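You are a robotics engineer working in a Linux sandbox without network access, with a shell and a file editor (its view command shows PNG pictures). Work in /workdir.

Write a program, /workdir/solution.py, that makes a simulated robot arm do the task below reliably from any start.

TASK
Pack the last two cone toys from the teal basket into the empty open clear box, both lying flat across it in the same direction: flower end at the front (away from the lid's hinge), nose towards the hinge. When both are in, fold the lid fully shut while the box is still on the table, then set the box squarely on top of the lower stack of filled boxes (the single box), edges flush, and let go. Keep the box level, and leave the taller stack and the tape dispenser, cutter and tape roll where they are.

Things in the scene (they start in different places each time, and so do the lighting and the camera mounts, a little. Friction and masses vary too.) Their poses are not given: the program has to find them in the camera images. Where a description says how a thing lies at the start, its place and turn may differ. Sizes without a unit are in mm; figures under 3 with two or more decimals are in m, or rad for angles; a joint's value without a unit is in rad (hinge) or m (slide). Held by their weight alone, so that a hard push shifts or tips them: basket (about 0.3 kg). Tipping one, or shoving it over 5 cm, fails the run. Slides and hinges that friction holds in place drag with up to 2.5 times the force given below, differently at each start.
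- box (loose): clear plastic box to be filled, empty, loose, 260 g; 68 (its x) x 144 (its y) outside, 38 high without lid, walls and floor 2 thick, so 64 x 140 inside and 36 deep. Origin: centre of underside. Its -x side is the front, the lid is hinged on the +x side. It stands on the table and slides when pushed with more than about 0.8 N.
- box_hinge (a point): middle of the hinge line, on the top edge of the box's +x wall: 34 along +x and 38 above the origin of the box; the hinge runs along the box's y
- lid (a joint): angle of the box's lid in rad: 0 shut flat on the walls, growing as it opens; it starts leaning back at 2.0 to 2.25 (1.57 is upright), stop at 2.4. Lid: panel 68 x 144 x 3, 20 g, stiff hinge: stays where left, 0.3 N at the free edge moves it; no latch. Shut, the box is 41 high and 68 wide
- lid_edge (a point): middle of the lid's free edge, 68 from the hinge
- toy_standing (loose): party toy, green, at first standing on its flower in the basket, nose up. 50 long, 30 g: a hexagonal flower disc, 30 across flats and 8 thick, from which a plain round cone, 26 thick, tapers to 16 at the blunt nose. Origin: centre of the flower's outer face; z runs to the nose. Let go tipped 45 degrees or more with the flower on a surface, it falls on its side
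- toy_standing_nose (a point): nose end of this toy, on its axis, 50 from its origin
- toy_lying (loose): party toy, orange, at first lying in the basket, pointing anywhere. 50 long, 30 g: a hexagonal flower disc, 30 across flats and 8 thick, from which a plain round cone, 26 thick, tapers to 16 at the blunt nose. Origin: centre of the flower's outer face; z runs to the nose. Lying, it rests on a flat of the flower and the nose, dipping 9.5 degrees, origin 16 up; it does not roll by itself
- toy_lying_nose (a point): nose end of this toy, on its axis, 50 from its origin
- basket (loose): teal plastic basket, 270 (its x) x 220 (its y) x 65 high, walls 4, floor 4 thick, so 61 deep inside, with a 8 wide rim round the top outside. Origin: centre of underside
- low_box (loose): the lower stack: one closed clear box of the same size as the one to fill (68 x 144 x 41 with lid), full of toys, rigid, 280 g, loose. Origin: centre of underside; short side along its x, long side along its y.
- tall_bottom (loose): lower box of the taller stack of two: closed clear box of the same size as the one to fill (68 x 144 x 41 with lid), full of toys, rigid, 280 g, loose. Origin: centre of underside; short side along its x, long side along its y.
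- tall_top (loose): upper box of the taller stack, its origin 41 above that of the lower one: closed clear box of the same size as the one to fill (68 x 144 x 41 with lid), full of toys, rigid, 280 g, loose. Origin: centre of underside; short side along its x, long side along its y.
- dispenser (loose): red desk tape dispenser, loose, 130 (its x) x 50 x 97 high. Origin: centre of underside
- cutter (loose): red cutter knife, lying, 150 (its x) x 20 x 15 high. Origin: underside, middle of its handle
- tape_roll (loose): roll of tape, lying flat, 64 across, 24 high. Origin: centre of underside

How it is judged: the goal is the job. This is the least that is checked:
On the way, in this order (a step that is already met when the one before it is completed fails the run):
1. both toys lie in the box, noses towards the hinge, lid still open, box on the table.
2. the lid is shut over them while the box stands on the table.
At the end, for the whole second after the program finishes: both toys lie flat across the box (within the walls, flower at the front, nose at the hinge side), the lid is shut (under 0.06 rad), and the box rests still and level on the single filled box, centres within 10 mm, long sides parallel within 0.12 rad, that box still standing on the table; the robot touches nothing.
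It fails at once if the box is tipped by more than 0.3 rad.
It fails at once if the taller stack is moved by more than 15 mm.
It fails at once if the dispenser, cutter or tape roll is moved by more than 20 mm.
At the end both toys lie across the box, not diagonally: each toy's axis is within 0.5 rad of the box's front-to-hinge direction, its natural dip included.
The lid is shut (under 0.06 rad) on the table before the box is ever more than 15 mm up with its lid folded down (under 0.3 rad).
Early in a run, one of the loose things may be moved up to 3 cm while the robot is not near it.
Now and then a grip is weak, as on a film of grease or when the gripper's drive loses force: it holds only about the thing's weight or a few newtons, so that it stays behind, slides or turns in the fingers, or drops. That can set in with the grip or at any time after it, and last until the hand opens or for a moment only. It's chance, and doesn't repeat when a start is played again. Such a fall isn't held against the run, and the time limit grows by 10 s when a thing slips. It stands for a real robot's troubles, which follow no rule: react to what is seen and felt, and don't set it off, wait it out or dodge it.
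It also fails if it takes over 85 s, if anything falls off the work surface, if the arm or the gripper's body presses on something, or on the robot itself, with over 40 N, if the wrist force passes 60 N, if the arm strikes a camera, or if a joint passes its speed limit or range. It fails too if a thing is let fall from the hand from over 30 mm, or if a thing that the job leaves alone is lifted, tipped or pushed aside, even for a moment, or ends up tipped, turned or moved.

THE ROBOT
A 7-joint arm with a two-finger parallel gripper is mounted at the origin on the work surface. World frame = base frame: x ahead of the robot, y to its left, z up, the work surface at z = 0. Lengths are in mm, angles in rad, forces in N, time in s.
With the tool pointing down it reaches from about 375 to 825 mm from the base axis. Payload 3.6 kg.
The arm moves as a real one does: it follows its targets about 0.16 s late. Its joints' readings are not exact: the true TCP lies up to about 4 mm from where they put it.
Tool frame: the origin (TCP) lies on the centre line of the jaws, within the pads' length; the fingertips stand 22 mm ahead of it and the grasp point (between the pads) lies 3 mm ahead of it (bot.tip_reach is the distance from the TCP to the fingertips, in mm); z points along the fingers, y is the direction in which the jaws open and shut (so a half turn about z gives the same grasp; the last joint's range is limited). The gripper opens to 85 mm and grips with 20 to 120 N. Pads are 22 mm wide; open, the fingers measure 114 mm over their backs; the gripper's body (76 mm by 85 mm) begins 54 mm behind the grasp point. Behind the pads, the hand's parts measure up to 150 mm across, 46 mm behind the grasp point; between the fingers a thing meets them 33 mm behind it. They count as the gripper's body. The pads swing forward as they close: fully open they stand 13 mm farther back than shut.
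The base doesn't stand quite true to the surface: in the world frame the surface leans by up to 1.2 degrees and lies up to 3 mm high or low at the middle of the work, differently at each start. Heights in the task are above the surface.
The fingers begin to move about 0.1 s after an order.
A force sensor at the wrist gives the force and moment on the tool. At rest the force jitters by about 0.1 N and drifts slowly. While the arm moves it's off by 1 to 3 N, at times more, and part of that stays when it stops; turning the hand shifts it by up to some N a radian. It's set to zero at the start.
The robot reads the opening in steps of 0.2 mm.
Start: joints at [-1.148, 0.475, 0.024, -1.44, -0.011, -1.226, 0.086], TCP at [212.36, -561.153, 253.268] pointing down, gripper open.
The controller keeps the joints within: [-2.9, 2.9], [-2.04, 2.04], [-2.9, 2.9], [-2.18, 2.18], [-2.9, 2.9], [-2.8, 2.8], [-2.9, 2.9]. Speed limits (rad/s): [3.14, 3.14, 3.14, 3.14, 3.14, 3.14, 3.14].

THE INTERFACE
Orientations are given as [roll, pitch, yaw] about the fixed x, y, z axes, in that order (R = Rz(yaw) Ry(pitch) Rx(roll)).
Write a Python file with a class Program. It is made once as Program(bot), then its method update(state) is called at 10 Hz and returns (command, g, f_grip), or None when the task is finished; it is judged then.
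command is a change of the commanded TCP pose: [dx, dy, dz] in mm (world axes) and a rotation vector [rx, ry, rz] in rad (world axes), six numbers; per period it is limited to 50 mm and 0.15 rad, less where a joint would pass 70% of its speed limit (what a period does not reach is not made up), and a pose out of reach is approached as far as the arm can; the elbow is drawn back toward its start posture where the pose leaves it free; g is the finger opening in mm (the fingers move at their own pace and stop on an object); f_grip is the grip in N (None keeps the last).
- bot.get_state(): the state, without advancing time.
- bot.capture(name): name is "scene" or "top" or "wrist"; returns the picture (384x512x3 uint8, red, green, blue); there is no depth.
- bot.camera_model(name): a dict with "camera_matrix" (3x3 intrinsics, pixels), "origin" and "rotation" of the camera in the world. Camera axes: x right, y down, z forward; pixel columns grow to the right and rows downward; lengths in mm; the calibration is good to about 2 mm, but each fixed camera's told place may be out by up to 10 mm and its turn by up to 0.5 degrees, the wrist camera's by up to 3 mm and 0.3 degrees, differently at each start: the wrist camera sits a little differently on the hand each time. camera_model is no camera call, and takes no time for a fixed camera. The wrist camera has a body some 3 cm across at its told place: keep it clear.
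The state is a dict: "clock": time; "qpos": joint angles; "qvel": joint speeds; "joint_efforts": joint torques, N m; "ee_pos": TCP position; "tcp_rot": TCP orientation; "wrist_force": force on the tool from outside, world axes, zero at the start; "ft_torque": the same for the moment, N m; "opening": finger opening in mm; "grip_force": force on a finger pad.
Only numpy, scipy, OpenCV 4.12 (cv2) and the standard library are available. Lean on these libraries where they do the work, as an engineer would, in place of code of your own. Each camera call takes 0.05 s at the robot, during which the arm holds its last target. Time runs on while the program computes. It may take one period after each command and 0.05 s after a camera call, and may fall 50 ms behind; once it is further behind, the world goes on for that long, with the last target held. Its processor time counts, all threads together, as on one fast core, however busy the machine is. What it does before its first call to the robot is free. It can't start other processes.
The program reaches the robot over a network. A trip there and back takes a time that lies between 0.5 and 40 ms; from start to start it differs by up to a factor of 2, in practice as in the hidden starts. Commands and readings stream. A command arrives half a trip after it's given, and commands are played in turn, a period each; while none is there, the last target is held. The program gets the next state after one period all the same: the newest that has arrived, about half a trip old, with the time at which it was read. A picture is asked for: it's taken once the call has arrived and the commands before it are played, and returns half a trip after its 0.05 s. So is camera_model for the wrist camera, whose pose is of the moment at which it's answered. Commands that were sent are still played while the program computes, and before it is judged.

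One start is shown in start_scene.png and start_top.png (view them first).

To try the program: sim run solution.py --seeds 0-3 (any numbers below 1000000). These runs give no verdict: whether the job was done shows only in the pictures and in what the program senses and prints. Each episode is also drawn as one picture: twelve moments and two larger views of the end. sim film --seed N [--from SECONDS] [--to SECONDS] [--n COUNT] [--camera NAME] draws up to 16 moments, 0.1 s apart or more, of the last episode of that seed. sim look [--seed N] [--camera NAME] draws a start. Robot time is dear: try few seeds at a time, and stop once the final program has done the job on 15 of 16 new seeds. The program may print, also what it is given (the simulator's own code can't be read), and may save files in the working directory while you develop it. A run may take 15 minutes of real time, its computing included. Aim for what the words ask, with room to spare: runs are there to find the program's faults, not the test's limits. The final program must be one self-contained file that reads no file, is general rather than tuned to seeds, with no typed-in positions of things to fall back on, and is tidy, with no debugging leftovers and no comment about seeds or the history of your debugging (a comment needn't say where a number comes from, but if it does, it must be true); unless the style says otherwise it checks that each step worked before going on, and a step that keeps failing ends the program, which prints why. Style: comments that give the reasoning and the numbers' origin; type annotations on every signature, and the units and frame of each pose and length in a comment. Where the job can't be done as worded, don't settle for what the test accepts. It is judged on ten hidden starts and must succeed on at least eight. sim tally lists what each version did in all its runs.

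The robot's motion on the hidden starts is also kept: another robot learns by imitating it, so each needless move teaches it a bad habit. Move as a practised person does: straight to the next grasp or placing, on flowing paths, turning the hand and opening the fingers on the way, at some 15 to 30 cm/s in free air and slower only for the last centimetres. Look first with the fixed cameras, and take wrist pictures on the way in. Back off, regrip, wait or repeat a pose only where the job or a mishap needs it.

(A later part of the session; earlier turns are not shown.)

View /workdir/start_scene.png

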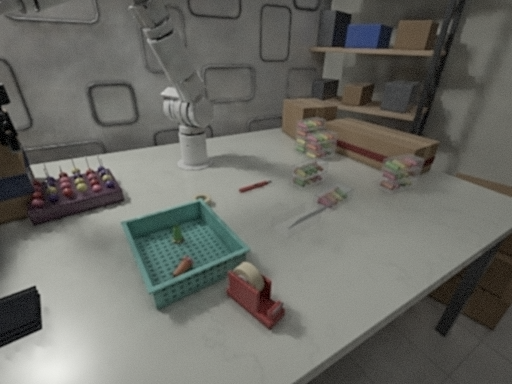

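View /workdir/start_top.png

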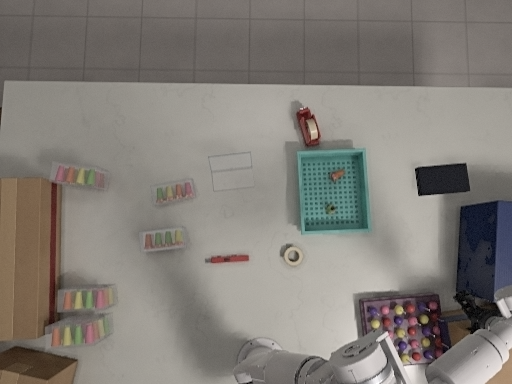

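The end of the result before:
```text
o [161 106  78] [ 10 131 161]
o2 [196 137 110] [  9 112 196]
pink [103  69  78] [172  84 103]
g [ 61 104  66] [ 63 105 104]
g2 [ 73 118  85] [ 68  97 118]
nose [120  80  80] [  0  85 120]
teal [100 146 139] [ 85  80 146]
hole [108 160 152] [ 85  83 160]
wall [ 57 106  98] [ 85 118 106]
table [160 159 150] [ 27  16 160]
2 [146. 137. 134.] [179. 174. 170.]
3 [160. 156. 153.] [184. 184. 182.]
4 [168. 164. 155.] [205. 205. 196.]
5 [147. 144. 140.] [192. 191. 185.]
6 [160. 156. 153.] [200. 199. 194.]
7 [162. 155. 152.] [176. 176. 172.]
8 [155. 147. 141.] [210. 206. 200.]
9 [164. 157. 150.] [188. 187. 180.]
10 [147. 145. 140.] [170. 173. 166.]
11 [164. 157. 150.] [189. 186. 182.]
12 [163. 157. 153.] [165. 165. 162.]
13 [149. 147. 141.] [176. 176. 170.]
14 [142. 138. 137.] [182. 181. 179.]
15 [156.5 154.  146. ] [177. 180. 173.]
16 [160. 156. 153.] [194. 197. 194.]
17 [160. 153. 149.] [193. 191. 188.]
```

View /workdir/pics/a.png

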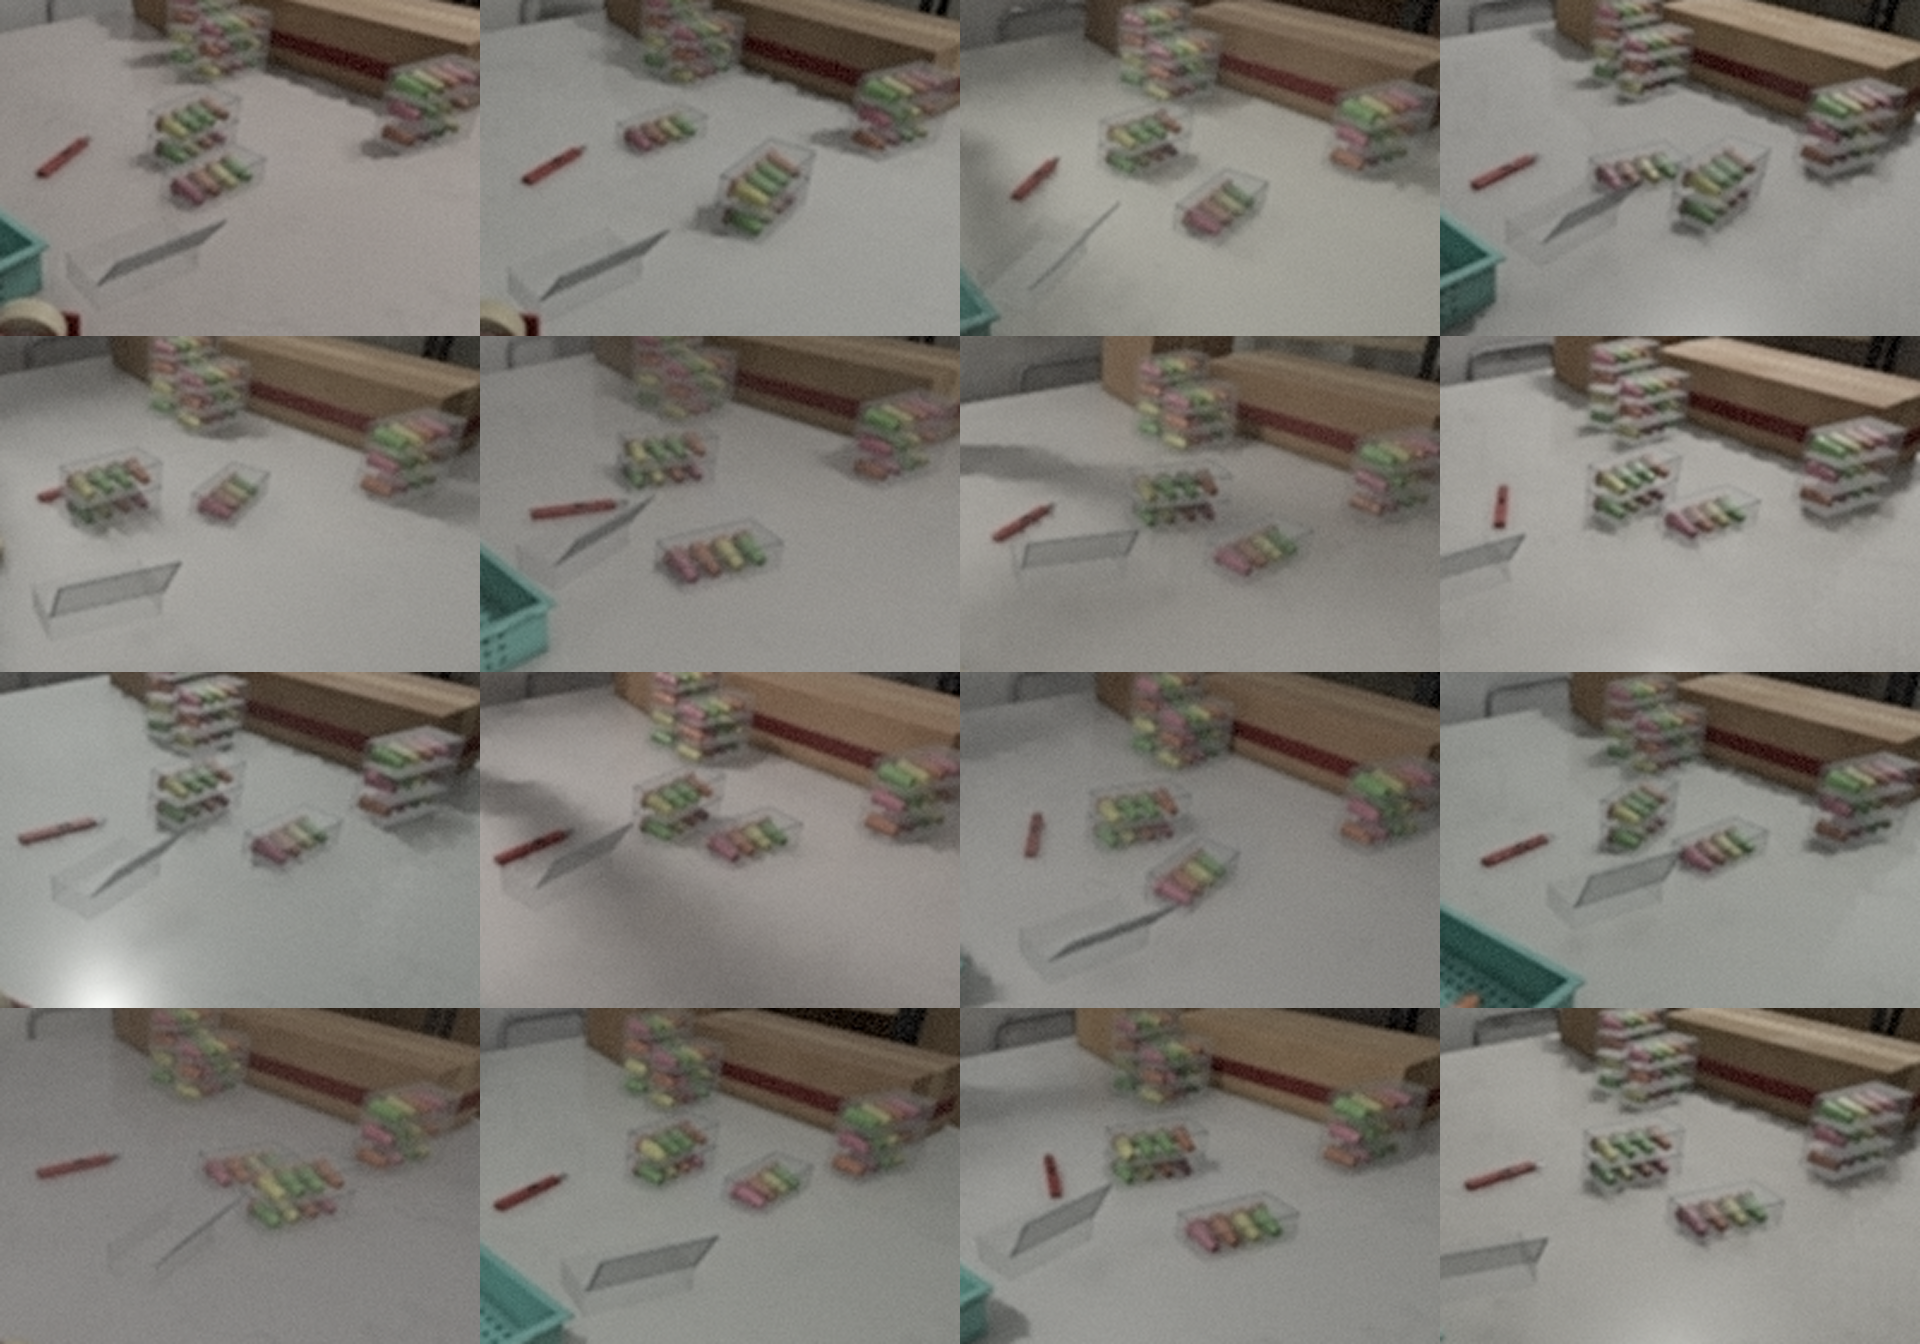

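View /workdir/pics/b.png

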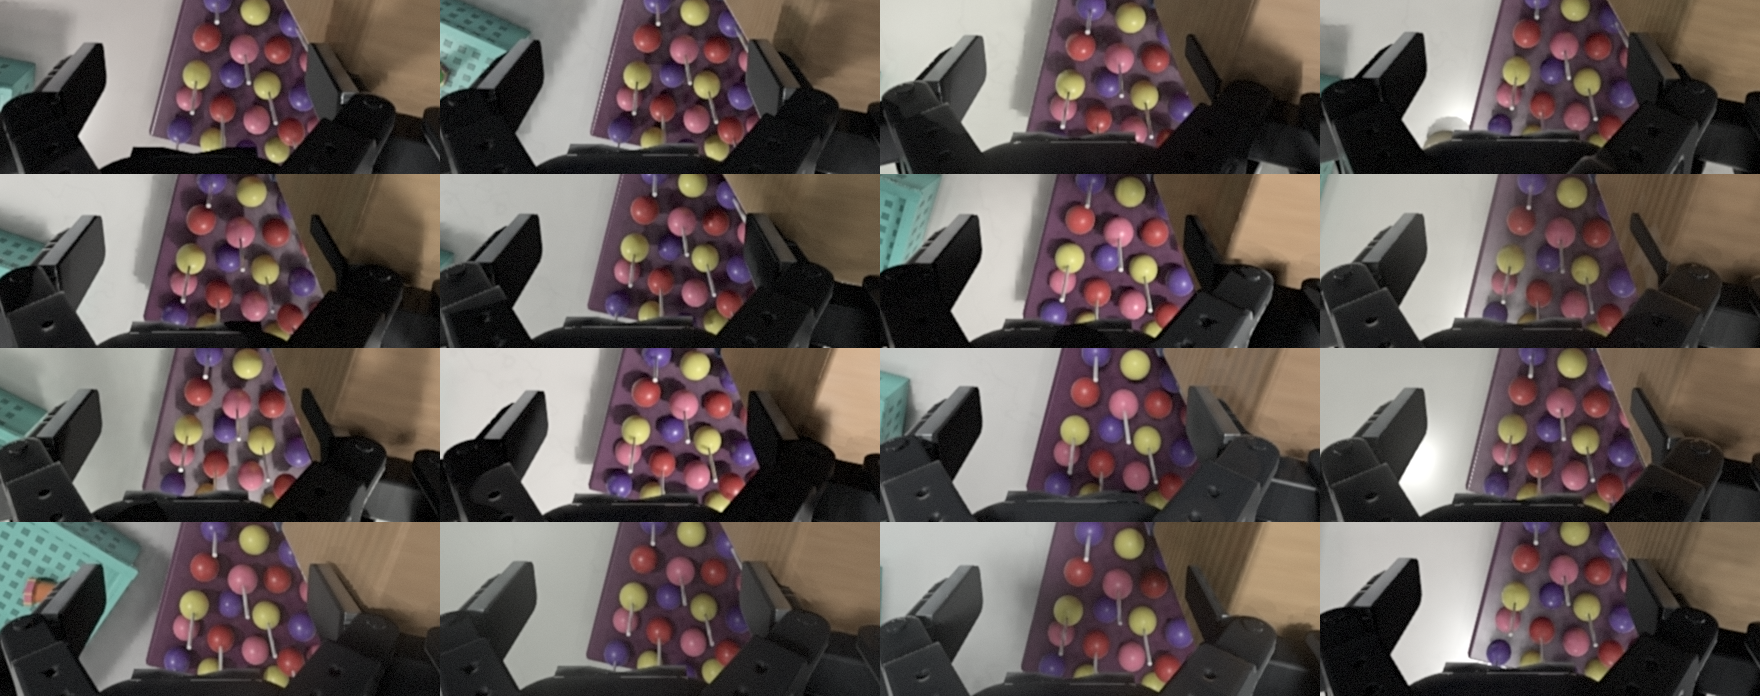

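```bash
cd /workdir; cat > part1.py <<'E'
"""Pack two cone toys into the clear box, fold its lid shut and stack it on the single filled box.

The fixed cameras give the layout; the wrist camera refines each target on the way in. The wrist
camera shares the arm's errors, so what it measures is where the arm must be told to go.

The standing toy is first laid down in the basket. Held from above it could be tipped only some
60 degrees before the hand met the basket or the open lid, and at that slant it is too long to
fall flat between the box's walls.

Lengths are in mm, angles in rad, forces in N, times in s. Poses are in the world frame unless a
comment names another.
"""
from __future__ import annotations

from dataclasses import dataclass, field, replace
from typing import Any, Callable, Generator, Optional, Sequence

import cv2
import numpy as np
from scipy.optimize import least_squares
from scipy.spatial import cKDTree
from scipy.spatial.transform import Rotation

Array = np.ndarray
Steps = Generator[None, None, Any]  # a piece of the job; each yield lets one control period pass

# ---- The things (mm, from the task's description) ----
BOX_HALF = np.array([34.0, 72.0])  # box frame: x from the front to the hinge, y along the hinge
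WALL_TOP, BOX_HEIGHT, BOX_WALL, LID_WIDTH = 38.0, 41.0, 2.0, 68.0
BASKET_HALF = np.array([135.0, 110.0])
BASKET_HEIGHT, BASKET_WALL, BASKET_RIM = 65.0, 4.0, 8.0
TOY_LENGTH, FLOWER_THICK = 50.0, 8.0
FLOWER_RADIUS = 16.2  # between the hexagon's flats (15) and its corners (17.3)
TOY_DIP = np.radians(9.5)
TOY_AXIS_UP = 16.0 - TOY_LENGTH / 2 * np.sin(TOY_DIP)  # a lying toy's middle above its support
DISPENSER_HEIGHT, TAPE_HEIGHT = 97.0, 24.0

# ---- Their looks (measured in the cameras' pictures) ----
HOLE_PITCH = 17.0  # mm between the holes in the basket's floor
BAR_INSET = 1.5  # mm from a lid's outline to the middle of its bluish frame
HUES = {"orange": (5, 17), "green": (36, 73), "teal": (77, 100)}  # OpenCV hue, 0 to 180


# ------------------------------------------------------------------------------------ geometry
def wrap(angle: float) -> float:
    """The same angle within -pi..pi."""
    return (angle + np.pi) % (2 * np.pi) - np.pi


def heading(yaw: float) -> Array:
    """The level unit vector at `yaw` from the x axis."""
    return np.array([np.cos(yaw), np.sin(yaw), 0.0])


def turn_z(yaw: float) -> Array:
    """Rotation matrix about z."""
    c, s = np.cos(yaw), np.sin(yaw)
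    return np.array([[c, -s, 0.0], [s, c, 0.0], [0.0, 0.0, 1.0]])


def up(height: float) -> Array:
    """A vertical offset in mm."""
    return np.array([0.0, 0.0, height])


def rectangle(half: Array, height: float) -> Array:
    """Corners (mm, a thing's own frame) of a level rectangle with half sides `half`."""
    return np.array([[sx * half[0], sy * half[1], height] for sx, sy in ((-1, -1), (1, -1), (1, 1), (-1, 1))])


@dataclass
class Thing:
    """A thing that stands level: centre of its underside (mm, world), yaw and lid angle (rad)."""
    pos: Array
    yaw: float
    lid: float = 0.0

    def to_world(self, local: Sequence | Array) -> Array:
        """Points in the thing's frame -> world (mm)."""
        return self.pos + np.asarray(local) @ turn_z(self.yaw).T

    def to_local(self, points: Array) -> Array:
        """World points -> the thing's frame (mm)."""
        return (points - self.pos) @ turn_z(self.yaw)

    def covers(self, point: Array, half: Array) -> bool:
        """Whether a world point is over the footprint with half sides `half` (mm)."""
        return bool(np.all(np.abs(self.to_local(point)[:2]) < half))


@dataclass
class Toy:
    """A toy: middle of its axis (mm, world), and the yaw (rad) its nose points along if it lies."""
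    middle: Array
    yaw: float
    standing: bool

    def axis(self) -> Array:
        """Unit vector from flower to nose (world)."""
        return up(1.0) if self.standing else np.cos(TOY_DIP) * heading(self.yaw) - up(np.sin(TOY_DIP))

    def support(self) -> float:
        """Height (mm, world) of what it rests on."""
        return self.middle[2] - (TOY_LENGTH / 2 if self.standing else TOY_AXIS_UP)


class Surface:
    """The table's plane in the world frame, estimated from measured heights (a Kalman filter)."""

    def __init__(self, middle: Array) -> None:
        self.middle = middle[:2].copy()  # mm, world: the middle of the work
        self.plane = np.zeros(3)  # height there (mm) and slopes along x and y
        self.spread = np.diag([3.0, 0.012, 0.012]) ** 2  # stated limits: 3 mm and 0.021 rad

    def height(self, point: Array) -> float:
        """The table's height (mm) under a world point."""
        return float(np.r_[1.0, point[:2] - self.middle] @ self.plane)

    def learn(self, point: Array) -> None:
        """Take in a world point (mm) measured on the table, good to about 1 mm."""
        row = np.r_[1.0, point[:2] - self.middle]
        gain = self.spread @ row / (row @ self.spread @ row + 1.0)
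        self.plane += gain * (point[2] - row @ self.plane)
        self.spread -= np.outer(gain, row @ self.spread)


# ---------------------------------------------------------------------------------- perception
class View:
    """A picture with its camera's pose (origin in mm and axes, world) and its colour masks."""

    def __init__(self, image: Array, matrix: Array, origin: Array, axes: Array) -> None:
        self.image, self.matrix, self.origin, self.axes = image, matrix, origin, axes
        self.hue, self.sat, self.val = cv2.split(cv2.cvtColor(cv2.GaussianBlur(image, (0, 0), 0.8), cv2.COLOR_RGB2HSV))
        self.hidden = np.zeros(image.shape[:2], bool)  # pixels that the hand may cover
        # The table and the clear boxes stay under a saturation of 35; the toys are over 70.
        self.coloured = (self.sat > 50) & (self.val > 45)

    def mask(self, colour: str) -> Array:
        """Pixels of one of the HUES."""
        low, high = HUES[colour]
        return self.coloured & (self.hue >= low) & (self.hue <= high)

    def project(self, points: Array) -> Array:
        """World points (mm) -> pixels (column, row)."""
        rays = (points - self.origin) @ self.axes @ self.matrix.T
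        return rays[..., :2] / np.maximum(rays[..., 2:], 1.0)

    def on_level(self, pixels: Array, height: float) -> Array:
        """Pixels -> the world points (mm) they show if those are at `height`."""
        pixels = np.asarray(pixels, float)
        rays = np.concatenate([pixels, np.ones_like(pixels[..., :1])], -1) @ np.linalg.inv(self.matrix).T @ self.axes.T
        return self.origin + rays * (height - self.origin[2]) / rays[..., 2:]

    def scale(self, point: Array) -> float:
        """Pixels per mm at a world point."""
        return self.matrix[0, 0] / float((point - self.origin) @ self.axes[:, 2])

    def outline(self, blob: Array) -> Array:
        """Up to about 150 pixels of a blob's outer contour, less those where the view is cut off."""
        contours, _ = cv2.findContours(blob.astype(np.uint8), cv2.RETR_EXTERNAL, cv2.CHAIN_APPROX_NONE)
        points = np.concatenate(contours)[:, 0]
        inner = np.all((points > 1) & (points < np.array(blob.shape[::-1]) - 2), axis=1)
        points = points[inner & ~self.hidden[points[:, 1], points[:, 0]]]
        return points[::len(points) // 150 + 1].astype(float)


def sample(picture: Array, pixels: Array) -> Array:
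    """Bilinear samples of a float picture at (..., 2) pixels; zero outside it."""
    grid = pixels.astype(np.float32).reshape(-1, pixels.shape[-2], 2)
    return cv2.remap(picture, grid, None, cv2.INTER_LINEAR).reshape(pixels.shape[:-1] + picture.shape[2:])


def morph(mask: Array, operation: int, size: int) -> Array:
    """A morphological operation on a mask, with a round kernel `size` pixels across."""
    kernel = cv2.getStructuringElement(cv2.MORPH_ELLIPSE, (size, size))
    return cv2.morphologyEx(mask.astype(np.uint8), operation, kernel) > 0


def blobs(mask: Array, least: float) -> list[Array]:
    """The mask's connected parts of at least `least` pixels, largest first."""
    count, labels, stats, _ = cv2.connectedComponentsWithStats(mask.astype(np.uint8))
    order = sorted(range(1, count), key=lambda i: -stats[i, cv2.CC_STAT_AREA])
    return [labels == i for i in order if stats[i, cv2.CC_STAT_AREA] >= least]


def pixels_of(mask: Array) -> Array:
    """The (column, row) of each set pixel."""
    return cv2.findNonZero(mask.astype(np.uint8))[:, 0].astype(float)


def footprint(points: Array) -> tuple[Thing, Array]:
    """Smallest rectangle round level world points: its pose, x along the long side, and half sides (mm)."""
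    (x, y), (a, b), degrees = cv2.minAreaRect(points[:, :2].astype(np.float32))
    yaw = np.radians(degrees) + (0.0 if a >= b else np.pi / 2)
    return Thing(np.array([x, y, 0.0]), wrap(2 * yaw) / 2), np.array([max(a, b), min(a, b)]) / 2


def hull_distance(corners: Array, pixels: Array) -> Array:
    """Signed distance (pixels, outside positive) from the convex hull of `corners`."""
    hull = corners[cv2.convexHull(corners.astype(np.float32), returnPoints=False)[:, 0]]
    edges = np.roll(hull, -1, axis=0) - hull
    normals = edges[:, ::-1] * [1, -1] / (np.linalg.norm(edges, axis=1, keepdims=True) + 1e-9)
    return (pixels @ normals.T - np.sum(hull * normals, axis=1)).max(axis=1)


def fit_basket(view: View, guess: Optional[Thing]) -> Optional[Thing]:
    """Fit the basket's silhouette to the teal area. The height is the guess's, or else zero."""
    parts = blobs(morph(view.mask("teal"), cv2.MORPH_CLOSE, 5), 2000)
    if not parts:
        return None
    if guess is None:
        guess = footprint(view.on_level(pixels_of(parts[0]), BASKET_HEIGHT))[0]
    outline = view.outline(parts[0])
    corners = np.vstack([rectangle(BASKET_HALF + BASKET_RIM, BASKET_HEIGHT), rectangle(BASKET_HALF, 0.0)])

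    def moved(p: Array) -> Thing:
        return Thing(guess.pos + [p[0], p[1], 0.0], guess.yaw + p[2] / 100)

    def misfit(p: Array) -> Array:
        # The weak pull towards the guess settles whatever the visible edges leave open.
        return np.r_[hull_distance(view.project(moved(p).to_world(corners)), outline), 0.05 * p]

    return moved(least_squares(misfit, np.zeros(3), loss="soft_l1", max_nfev=25).x)


def basket_floor(view: View, near: Array) -> Optional[float]:
    """Height (mm, world) of the basket's floor round the point `near`, from how far apart its holes look."""
    size = int(HOLE_PITCH * view.scale(near)) | 1
    grey = view.val.astype(np.float32)
    holes = morph((grey < 0.88 * cv2.blur(grey, (size, size))) & view.mask("teal"), cv2.MORPH_OPEN, 3)
    _, _, stats, centres = cv2.connectedComponentsWithStats(holes.astype(np.uint8))
    area = stats[:, cv2.CC_STAT_AREA] / size ** 2
    points = view.on_level(centres[(area > 0.08) & (area < 0.4)], near[2])
    points = points[np.linalg.norm(points - near, axis=1) < 75]
    pairs = cKDTree(points).query_pairs(1.15 * HOLE_PITCH, output_type="ndarray")
    gaps = np.linalg.norm(points[pairs[:, 0]] - points[pairs[:, 1]], axis=1)
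    if len(gaps) < 20:
        return None
    pitch = gaps[np.abs(gaps - np.median(gaps)) < 0.6].mean()
    return view.origin[2] - (view.origin[2] - near[2]) * HOLE_PITCH / pitch


def toy_parts(middle: Array, axis: Array) -> tuple[Array, Array]:
    """Points (mm) round the ends of a toy's two convex parts, flower and cone."""
    side = np.cross(axis, up(1.0)) if abs(axis[2]) < 0.99 else heading(0.0)
    side = side / np.linalg.norm(side)
    angles = np.linspace(0, 2 * np.pi, 16, endpoint=False)[:, None]
    ring = np.cos(angles) * side + np.sin(angles) * np.cross(axis, side)
    rings = [middle + (along - TOY_LENGTH / 2) * axis + radius * ring for along, radius in
             ((0.0, FLOWER_RADIUS), (FLOWER_THICK, FLOWER_RADIUS), (FLOWER_THICK, 13.0), (TOY_LENGTH, 8.0))]
    return np.vstack(rings[:2]), np.vstack(rings[2:])


def find_toy(view: View, colour: str, support: Callable[[Array], float],
             allowed: Callable[[Array], bool]) -> Optional[Toy]:
    """Fit a standing and a lying toy to the largest patch of `colour` at an allowed place; keep the best.

    `support` gives the height (mm) of what a toy would rest on at a world point.
    """
    for cone in blobs(view.mask(colour) & ~view.hidden, 8)[:12]:
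        pixel = pixels_of(cone).mean(axis=0)
        floor = support(view.on_level(pixel, 20.0))
        spot = view.on_level(pixel, floor + 20.0)
        scale = view.scale(spot)
        if allowed(spot) and 120 < cone.sum() / scale ** 2 < 1500:  # mm^2; a cone's side is 880
            break
    else:
        return None
    body = morph(view.coloured & ~view.mask("teal"), cv2.MORPH_CLOSE, int(2 * scale) * 2 + 1)
    nearby = cv2.circle(np.zeros(body.shape, np.uint8), np.int32(pixel), int(45 * scale), 1, -1) > 0
    outline = view.outline(max(blobs(body & nearby, 8), key=lambda b: np.count_nonzero(b & cone)))
    if len(outline) < 12:
        return None

    def posed(p: Array, standing: bool) -> Toy:
        return Toy(np.r_[p[:2], floor + (TOY_LENGTH / 2 if standing else TOY_AXIS_UP)], wrap(p[2] / 25), standing)

    def misfit(p: Array, standing: bool) -> Array:
        toy = posed(p, standing)
        distances = [hull_distance(view.project(part), outline) for part in toy_parts(toy.middle, toy.axis())]
        # The cone's colour is centred a little towards the nose, which helps to tell the ends apart.
        centring = view.project(toy.middle + 3.0 * toy.axis()) - pixel
        return np.r_[np.minimum(*distances) + 0.5, 0.5 * centring] / scale  # contours run half a pixel inside

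    yaw = footprint(view.on_level(pixels_of(cone), spot[2]))[0].yaw
    fits = [(least_squares(misfit, np.r_[spot[:2], 25 * start], args=(standing,), loss="soft_l1", max_nfev=12,
                           ftol=1e-3), standing) for start, standing in ((yaw, False), (yaw + np.pi, False), (0.0, True))]
    best, standing = min(fits, key=lambda fit: fit[0].cost)
    return posed(best.x, standing) if np.median(np.abs(best.fun)) < 3.0 else None


def lid_bars(lid: float) -> Array:
    """Ends (4 x 2 x 3, mm, box frame) of the lid frame's bars: free edge, side, hinge, side."""
    out, normal = np.array([-np.cos(lid), 0.0, np.sin(lid)]), np.array([np.sin(lid), 0.0, np.cos(lid)])
    hinge = np.array([BOX_HALF[0], 0.0, WALL_TOP]) + (BOX_HEIGHT - WALL_TOP) / 2 * normal
    along = np.array([0.0, BOX_HALF[1] - BAR_INSET, 0.0])
    near, far = hinge + BAR_INSET * out, hinge + (LID_WIDTH - BAR_INSET) * out
    corners = np.array([far - along, far + along, near + along, near - along])
    return np.stack([corners, np.roll(corners, -1, axis=0)], axis=1)


def along_bars(bars: Array, count: int) -> Array:
    """`count` evenly spread points on each bar, short of its ends (bars x count x 3)."""
    share = np.linspace(0.06, 0.94, count)[:, None]
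    return bars[:, :1] * (1 - share) + bars[:, 1:] * share


def find_open_box(view: View) -> Optional[Thing]:
    """Find the empty box in the top view, where its rim and its open lid are thin dark lines."""
    darkness = -np.log(view.image.astype(np.float32).mean(axis=2) + 4)
    lines = np.minimum(cv2.morphologyEx(darkness, cv2.MORPH_TOPHAT, np.ones((5, 5), np.uint8)), 0.12)
    clutter = morph(view.coloured | (view.val < 60), cv2.MORPH_DILATE, 7)
    lines = cv2.GaussianBlur(np.where(clutter, 0, lines).astype(np.float32), (0, 0), 0.8)
    lines -= cv2.blur(lines, (9, 9))
    corners = rectangle(BOX_HALF - 1, WALL_TOP)
    rim = np.stack([corners, np.roll(corners, -1, axis=0)], axis=1)[[0, 2, 3]]

    def model(box: Thing) -> Array:
        return view.project(box.to_world(along_bars(np.vstack([lid_bars(box.lid), rim]), 24).reshape(-1, 3)))

    # Coarse: slide the outline, drawn as it looks at the middle of the arm's reach, over the picture.
    middle, half = np.array([600.0, 0.0, 0.0]), 36
    anchor = view.project(middle + up(WALL_TOP))
    columns, rows = np.meshgrid(np.arange(lines.shape[1]), np.arange(lines.shape[0]))
    places = view.on_level(np.dstack([columns, rows]), WALL_TOP)
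    reachable = (np.abs(np.hypot(places[..., 0], places[..., 1]) - 600) < 250) & (places[..., 0] > 300)
    left, top, width, height = cv2.boundingRect(reachable.astype(np.uint8))
    window = np.s_[top:top + height, left:left + width]
    soft, found = cv2.GaussianBlur(lines, (0, 0), 0.8)[window], []
    for yaw in np.arange(-1.3, 1.31, 0.07):  # the hinge is on the far side
        kernel = np.zeros((2 * half + 1, 2 * half + 1), np.float32)
        dots = np.rint(model(Thing(middle, yaw, 2.12)) - anchor).astype(int) + half
        np.add.at(kernel, (dots[:, 1], dots[:, 0]), 1.0)
        _, score, _, (u, v) = cv2.minMaxLoc(cv2.filter2D(soft, -1, kernel) * reachable[window])
        found.append((score, np.r_[places[window][v, u, :2], 70 * yaw, 70 * 2.12]))

    def posed(p: Array) -> Thing:
        return Thing(np.r_[p[:2], 0.0], p[2] / 70, float(np.clip(p[3] / 70, 1.9, 2.4)))

    fits = [least_squares(lambda p: np.sqrt(0.15 - sample(lines, model(posed(start + p - 100)))), np.full(4, 100.0),
                          diff_step=0.006, max_nfev=15) for _, start in sorted(found, key=lambda f: -f[0])[:3]]
    box, best = min(((posed(start + fit.x - 100), fit) for fit, (_, start) in zip(fits, sorted(found, key=lambda f: -f[0]))),
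                    key=lambda pair: pair[1].cost)
    return box if sample(lines, model(box)).mean() > 0.008 else None


def find_stacks(top: View, scene: View, box: Thing) -> Optional[tuple[Thing, Thing]]:
    """The single filled box and the taller stack: the two rows of toys nearest to the open box."""
    rows = []
    for blob in blobs(morph(top.coloured & ~top.mask("teal"), cv2.MORPH_CLOSE, 7), 250):
        pixels = pixels_of(blob)
        place, half = footprint(top.on_level(pixels, BOX_HEIGHT))
        if 55 < half[0] < 85 and 18 < half[1] < 42 and np.count_nonzero(blob & top.mask("green")) > 20:
            rows.append((np.linalg.norm(place.pos - box.pos), pixels))
    if len(rows) < 2:
        return None
    pair = [pixels for _, pixels in sorted(rows, key=lambda row: row[0])[:2]]
    chroma = [cv2.GaussianBlur(cv2.cvtColor(view.image, cv2.COLOR_RGB2LAB)[..., 1:].astype(np.float32), (0, 0), 1.0)
              for view in (top, scene)]
    shifts = np.mgrid[-4:5, -4:5].reshape(2, -1).T[:, None]  # pixels: the cameras' stated errors

    def toy_top(layer: int) -> float:
        return layer * BOX_HEIGHT + 22.0

    def mismatch(pixels: Array, layer: int) -> float:
        """How badly the colours seen from above match the side view if the row is in this layer."""
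        there = sample(chroma[1], scene.project(top.on_level(pixels, toy_top(layer))) + shifts)
        here = sample(chroma[0], pixels)
        there, here = there - there.mean(axis=1, keepdims=True), here - here.mean(axis=0)
        return -float(np.max(np.sum(there * here, axis=(1, 2)) / np.linalg.norm(there, axis=(1, 2)) / np.linalg.norm(here)))

    def placed(pixels: Array, layer: int) -> Thing:
        place = footprint(top.on_level(pixels, toy_top(layer)))[0]
        return Thing(place.pos, wrap(2 * place.yaw - np.pi) / 2)

    low, tall = min((pair, pair[::-1]), key=lambda order: mismatch(order[0], 0) + mismatch(order[1], 1))
    DEBUG.append([round(mismatch(p,l),2) for p in (low,tall) for l in (0,1)])
    return placed(low, 0), placed(tall, 1)
DEBUG=[]

def lid_frames(view: View) -> Array:
    """How much each pixel looks like a lid's frame: a bluish line, which no shadow or clear wall is."""
    smooth = cv2.GaussianBlur(view.image.astype(np.float32), (0, 0), 1.0) + 4
    blue = np.log(smooth[..., 2] / smooth[..., 0])
    plain = ~(view.hidden | morph(view.coloured & (view.hue < 92) | (view.val < 45), cv2.MORPH_DILATE, 5))
    table = np.percentile(blue[::4, ::4][plain[::4, ::4]], 40)
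    blue = np.where(plain, np.clip(blue - table, 0, 0.3), 0).astype(np.float32)
    return cv2.GaussianBlur(cv2.morphologyEx(blue, cv2.MORPH_TOPHAT, np.ones((21, 21), np.uint8)), (0, 0), 1.5)


def fit_box(view: View, guess: Thing, reach: float, lids: Sequence[float] = (), frames: Optional[Array] = None,
            ) -> Optional[Thing]:
    """Fit a box by its lid's frame in a wrist view, up to `reach` mm from the guess.

    The lid's angle is searched among `lids` and then refined; without them it stays the guess's.
    """
    frames = lid_frames(view) if frames is None else frames
    soft = np.sqrt(cv2.GaussianBlur(frames, (0, 0), 2.5))  # the root favours many bars over one strong one
    steps = np.arange(-reach, reach + 1, 3.0)
    shifts = np.stack(np.meshgrid(steps, steps, [0.0]), -1).reshape(-1, 1, 3)
    found = []
    for lid in lids or (guess.lid,):
        for turn in np.arange(-2, 3) * 0.06:
            box = Thing(guess.pos, guess.yaw + turn, lid)
            scores = sample(soft, view.project(box.to_world(along_bars(lid_bars(lid), 10).reshape(-1, 3)) + shifts)).sum(1)
            found.append((scores.max(), replace(box, pos=box.pos + shifts[scores.argmax(), 0])))
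    start = max(found, key=lambda f: f[0])[1]

    def posed(p: Array) -> Thing:
        return Thing(start.pos + p[:3], start.yaw + p[3] / 70, start.lid + (p[4] / 70 if len(lids) else 0.0))

    def points(p: Array) -> Array:
        box = posed(p)
        return view.project(box.to_world(along_bars(lid_bars(box.lid), 24)))

    p = np.zeros(5)
    for width in (14, 7, 5):  # pixels searched across each bar, in 6 stretches of 4 points
        dots = points(p)
        across = (dots[:, -1] - dots[:, 0])[:, ::-1] * [1, -1]
        across = (across / np.linalg.norm(across, axis=1, keepdims=True))[:, None]
        offsets = np.arange(-width, width + 0.1, 0.5)
        profiles = sample(frames, dots[:, :, None] + offsets[:, None] * across[:, :, None])
        profiles = np.median(profiles.reshape(4, 6, 4, -1), axis=2)
        peaks = profiles.max(axis=2)
        crest = np.maximum(profiles - 0.7 * peaks[..., None], 0) + 1e-9
        centres = np.sum(dots.reshape(4, 6, 4, 2).mean(2) * across, -1) + (crest @ offsets) / crest.sum(2)
        seen = (peaks > 0.02) & (np.abs(offsets[profiles.argmax(2)]) < width)  # a frame gives 0.04 to 0.15
        weight = np.minimum(peaks / 0.06, 1.0)[seen]

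        def misfit(q: Array) -> Array:
            apart = np.sum(points(q).reshape(4, 6, 4, 2).mean(2) * across, -1) - centres
            return np.r_[weight * apart[seen], q * [0.02, 0.02, 0.1, 0.02, 0.02]]

        fit = least_squares(misfit, p, loss="soft_l1", f_scale=0.7, max_nfev=8, ftol=1e-3)
        p = fit.x
    agreed = np.zeros_like(seen)
    agreed[seen] = np.abs(fit.fun[:-5] / weight) < 2.0
    DEBUG.append((agreed.sum(1),peaks.round(2).max(1),np.abs(fit.fun[:-5]).mean().round(2)))
    return posed(p) if agreed.sum() >= 9 and np.count_nonzero(agreed.sum(axis=1) >= 2) >= 3 else None
E
cat > t1.py <<'E'
from part1 import *
import pickle,time,part1
np.set_printoptions(suppress=True,linewidth=170,precision=1)
def V(im,m): return View(im,m['camera_matrix'],m['origin'],Rotation.from_euler('xyz',m['rotation']).as_matrix())
def poly(img,v,pts,c,f,o=(0,0)): cv2.polylines(img,[np.int32(((v.project(pts)+.5-o)*f-.5)*16)],True,c,1,cv2.LINE_AA,4)
if __name__=='__main__':
  out=[]
  for k in range(18):
    d=pickle.load(open(f'data/s{k}.pkl','rb')); t=V(d['top'][0],d['top_m']); s=V(d['scene'][0],d['scene_m'])
    t0=time.process_time(); b=fit_basket(t,None); t1=time.process_time()
    toys=[find_toy(t,c,lambda p:4.,lambda p:b.covers(p,BASKET_HALF)) for c in('orange','green')]; t2=time.process_time()
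    box=find_open_box(t); t3=time.process_time(); st=find_stacks(t,s,box); t4=time.process_time()
    print(k,np.diff([t0,t1,t2,t3,t4])*1000,[(x.middle[:2],b.to_local(x.middle)[:2],x.standing) if x else None for x in toys],box.pos,round(box.yaw,2),round(box.lid,2),DEBUG[-1], st and [x.pos[:2] for x in st])
    f=2;o=(110,80);img=cv2.resize(t.image[80:310,110:410,::-1],None,fx=f,fy=f,interpolation=cv2.INTER_CUBIC)
    poly(img,t,b.to_world(rectangle(BASKET_HALF+8,65)),(0,0,255),f,o)
    for x in toys:
        if x:
          for p in toy_parts(x.middle,x.axis()): poly(img,t,p[cv2.convexHull(t.project(p).astype('f4'),returnPoints=False)[:,0]],(255,0,0),f,o)
    poly(img,t,box.to_world(lid_bars(box.lid)[:,0]),(0,0,255),f,o);poly(img,t,box.to_world(rectangle(BOX_HALF,38)),(0,255,255),f,o)
    if st: poly(img,t,st[0].to_world(rectangle(BOX_HALF,41)),(0,255,0),f,o);poly(img,t,st[1].to_world(rectangle(BOX_HALF,82)),(0,0,255),f,o)
    out.append(img)
  for j in range(2): cv2.imwrite(f'pics/{"ab"[j]}.png',np.vstack([np.hstack(out[9*j+3*r:9*j+3*r+3]) for r in range(3)]))
E
OMP_NUM_THREADS=1 python3 t1.py
```

View /workdir/pics/a.png

View /workdir/pics/b.png

```text
0 [ 10.9  38.6 291.6 138.6] [None, (array([ 369.6, -219.9]), array([-59.4,  10.6]), True)] [504.9 114.1   0. ] 0.09 2.17 [-0.88, -0.92, -0.3, -0.76] [array([651.5, 257.8]), array([485.3, 341.2])]
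1 [  9.2  60.6 280.4  27.7] [(array([ 499.1, -174.9]), array([75.7,  3.8]), False), (array([ 372.2, -217.1]), array([-57.4,  -9.5]), True)] [484.8  41.3   0. ] 0.14 2.14 [-0.9, -0.23, -0.65, -0.84] [array([506.3, 231.8]), array([640.3, 296.7])]
2 [  8.8  38.2 276.4  31.4] [None, (array([ 444., -216.]), array([-57.1,   6.6]), True)] [652.5  19.5   0. ] -0.02 2.22 [-0.93, -0.63, -0.45, -0.86] [array([559.5, 231.9]), array([447.4, 289.8])]
3 [  8.1  45.2 265.8  27.8] [None, (array([ 415.6, -324.9]), array([-50.4,  -6.5]), True)] [640.  -38.3   0. ] 0.02 2.18 [-0.93, -0.56, -0.11, -0.87] [array([399.8, 298.6]), array([651.1, 264.1])]
4 [ 10.   44.8 274.7  30.1] [None, (array([ 489.1, -215.7]), array([-51.2,   3.3]), False)] [598.9 284.3   0. ] 0.28 2.12 [-0.92, -0.61, -0.43, -0.84] [array([602. , 287.1]), array([405.5, 316.8])]
5 [  9.9  82.8 277.9  30.2] [(array([ 442.7, -199.9]), array([-63.1,  -5.7]), False), (array([ 552.8, -181.2]), array([48.4,  1.1]), True)] [553.1  85.4   0. ] 0.14 2.16 [-0.92, -0.66, -0.22, -0.82] [array([497.5, 277.5]), array([613.5, 320.6])]
6 [ 14.   91.3 274.2   7.1] [(array([ 384.9, -238.4]), array([-70.5,   9.7]), False), (array([ 516.8, -251.3]), array([61.2, -4.3]), False)] [602.9   4.6   0. ] -0.22 2.12 [-0.92, -0.66, -0.22, -0.82] None
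7 [ 11.3  46.6 273.2  22.9] [None, (array([ 473. , -203.5]), array([-50.4,   1.9]), True)] [515.9  43.4   0. ] 0.21 2.19 [-0.97, -0.68, -0.47, -0.92] [array([645.5, 176.4]), array([413.5, 302.5])]
8 [  6.8  31.8 202.3  26.3] [None, (array([ 556.9, -352. ]), array([60.4, -6.8]), True)] [510.3  57.2   0. ] -0.3 2.2 [-0.91, -0.55, -0.89, -0.93] [array([624.7, 302. ]), array([463.3, 295.8])]
9 [  8.1  29.4 209.7  22.6] [None, (array([ 626.9, -353.3]), array([57.3, 14.8]), True)] [500.3 -33.2   0. ] -0.07 2.24 [-0.89, -0.74, -0.31, -0.79] [array([574.2, 369.6]), array([461.7, 320.3])]
10 [  8.1  57.  208.8  21.3] [(array([ 566.3, -310.7]), array([ 65.7, -25.8]), False), None] [540.   84.3   0. ] 0.23 2.24 [-0.91, -0.67, -0.56, -0.85] [array([610.3, 371.1]), array([436.4, 342.2])]
11 [  8.   31.8 202.5  23.1] [None, (array([ 628.5, -278.4]), array([58.,  6.]), False)] [448.5  56.9   0. ] 0.24 2.19 [-0.92, -0.34, -0.7, -0.85] [array([520.2, 353. ]), array([407.3, 307.4])]
12 [  6.8  44.6 204.1  23.4] [(array([ 587.5, -262.3]), array([76.7, -5.9]), False), (array([ 458. , -254.6]), array([-52. ,  10.3]), False)] [619.2  32.8   0. ] -0.0 2.2 [-0.92, -0.27, -0.87, -0.9] [array([578.3, 249.2]), array([423.8, 272.3])]
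13 [  7.6  43.3 205.5   6.7] [(array([ 677.5, -132.3]), array([43.3, 37.3]), False), (array([ 589. , -176.1]), array([-53.6,  18.3]), False)] [570.2 144.2   0. ] -0.05 2.08 [-0.92, -0.27, -0.87, -0.9] None
14 [  7.5  39.6 231.   24.7] [None, (array([ 479.9, -377. ]), array([61.5,  1.1]), True)] [617.8 116.4   0. ] 0.3 2.21 [-0.91, -0.55, -0.46, -0.9] [array([521.8, 369.6]), array([638.3, 344.2])]
15 [ 12.2  37.7 242.5  26.3] [None, (array([ 647.9, -212.2]), array([ 60.3, -21.2]), False)] [646.  64.   0.] -0.21 2.12 [-0.91, -0.39, -0.48, -0.86] [array([581.1, 404.7]), array([445.4, 326.3])]
16 [ 10.6  32.9 204.4  23.4] [None, (array([ 451.7, -237.7]), array([-66.1,  19.4]), False)] [521.3  18.3   0. ] 0.14 2.09 [-0.94, -0.41, -0.75, -0.9] [array([656.8, 251.2]), array([453.1, 290.1])]
17 [  7.9  49.1 209.3   5.5] [(array([ 513. , -292.4]), array([-38.2,   2.2]), False), (array([ 602.3, -289.7]), array([51.1, -1.2]), True)] [542.5 -55.7   0. ] -0.29 2.21 [-0.94, -0.41, -0.75, -0.9] None
```

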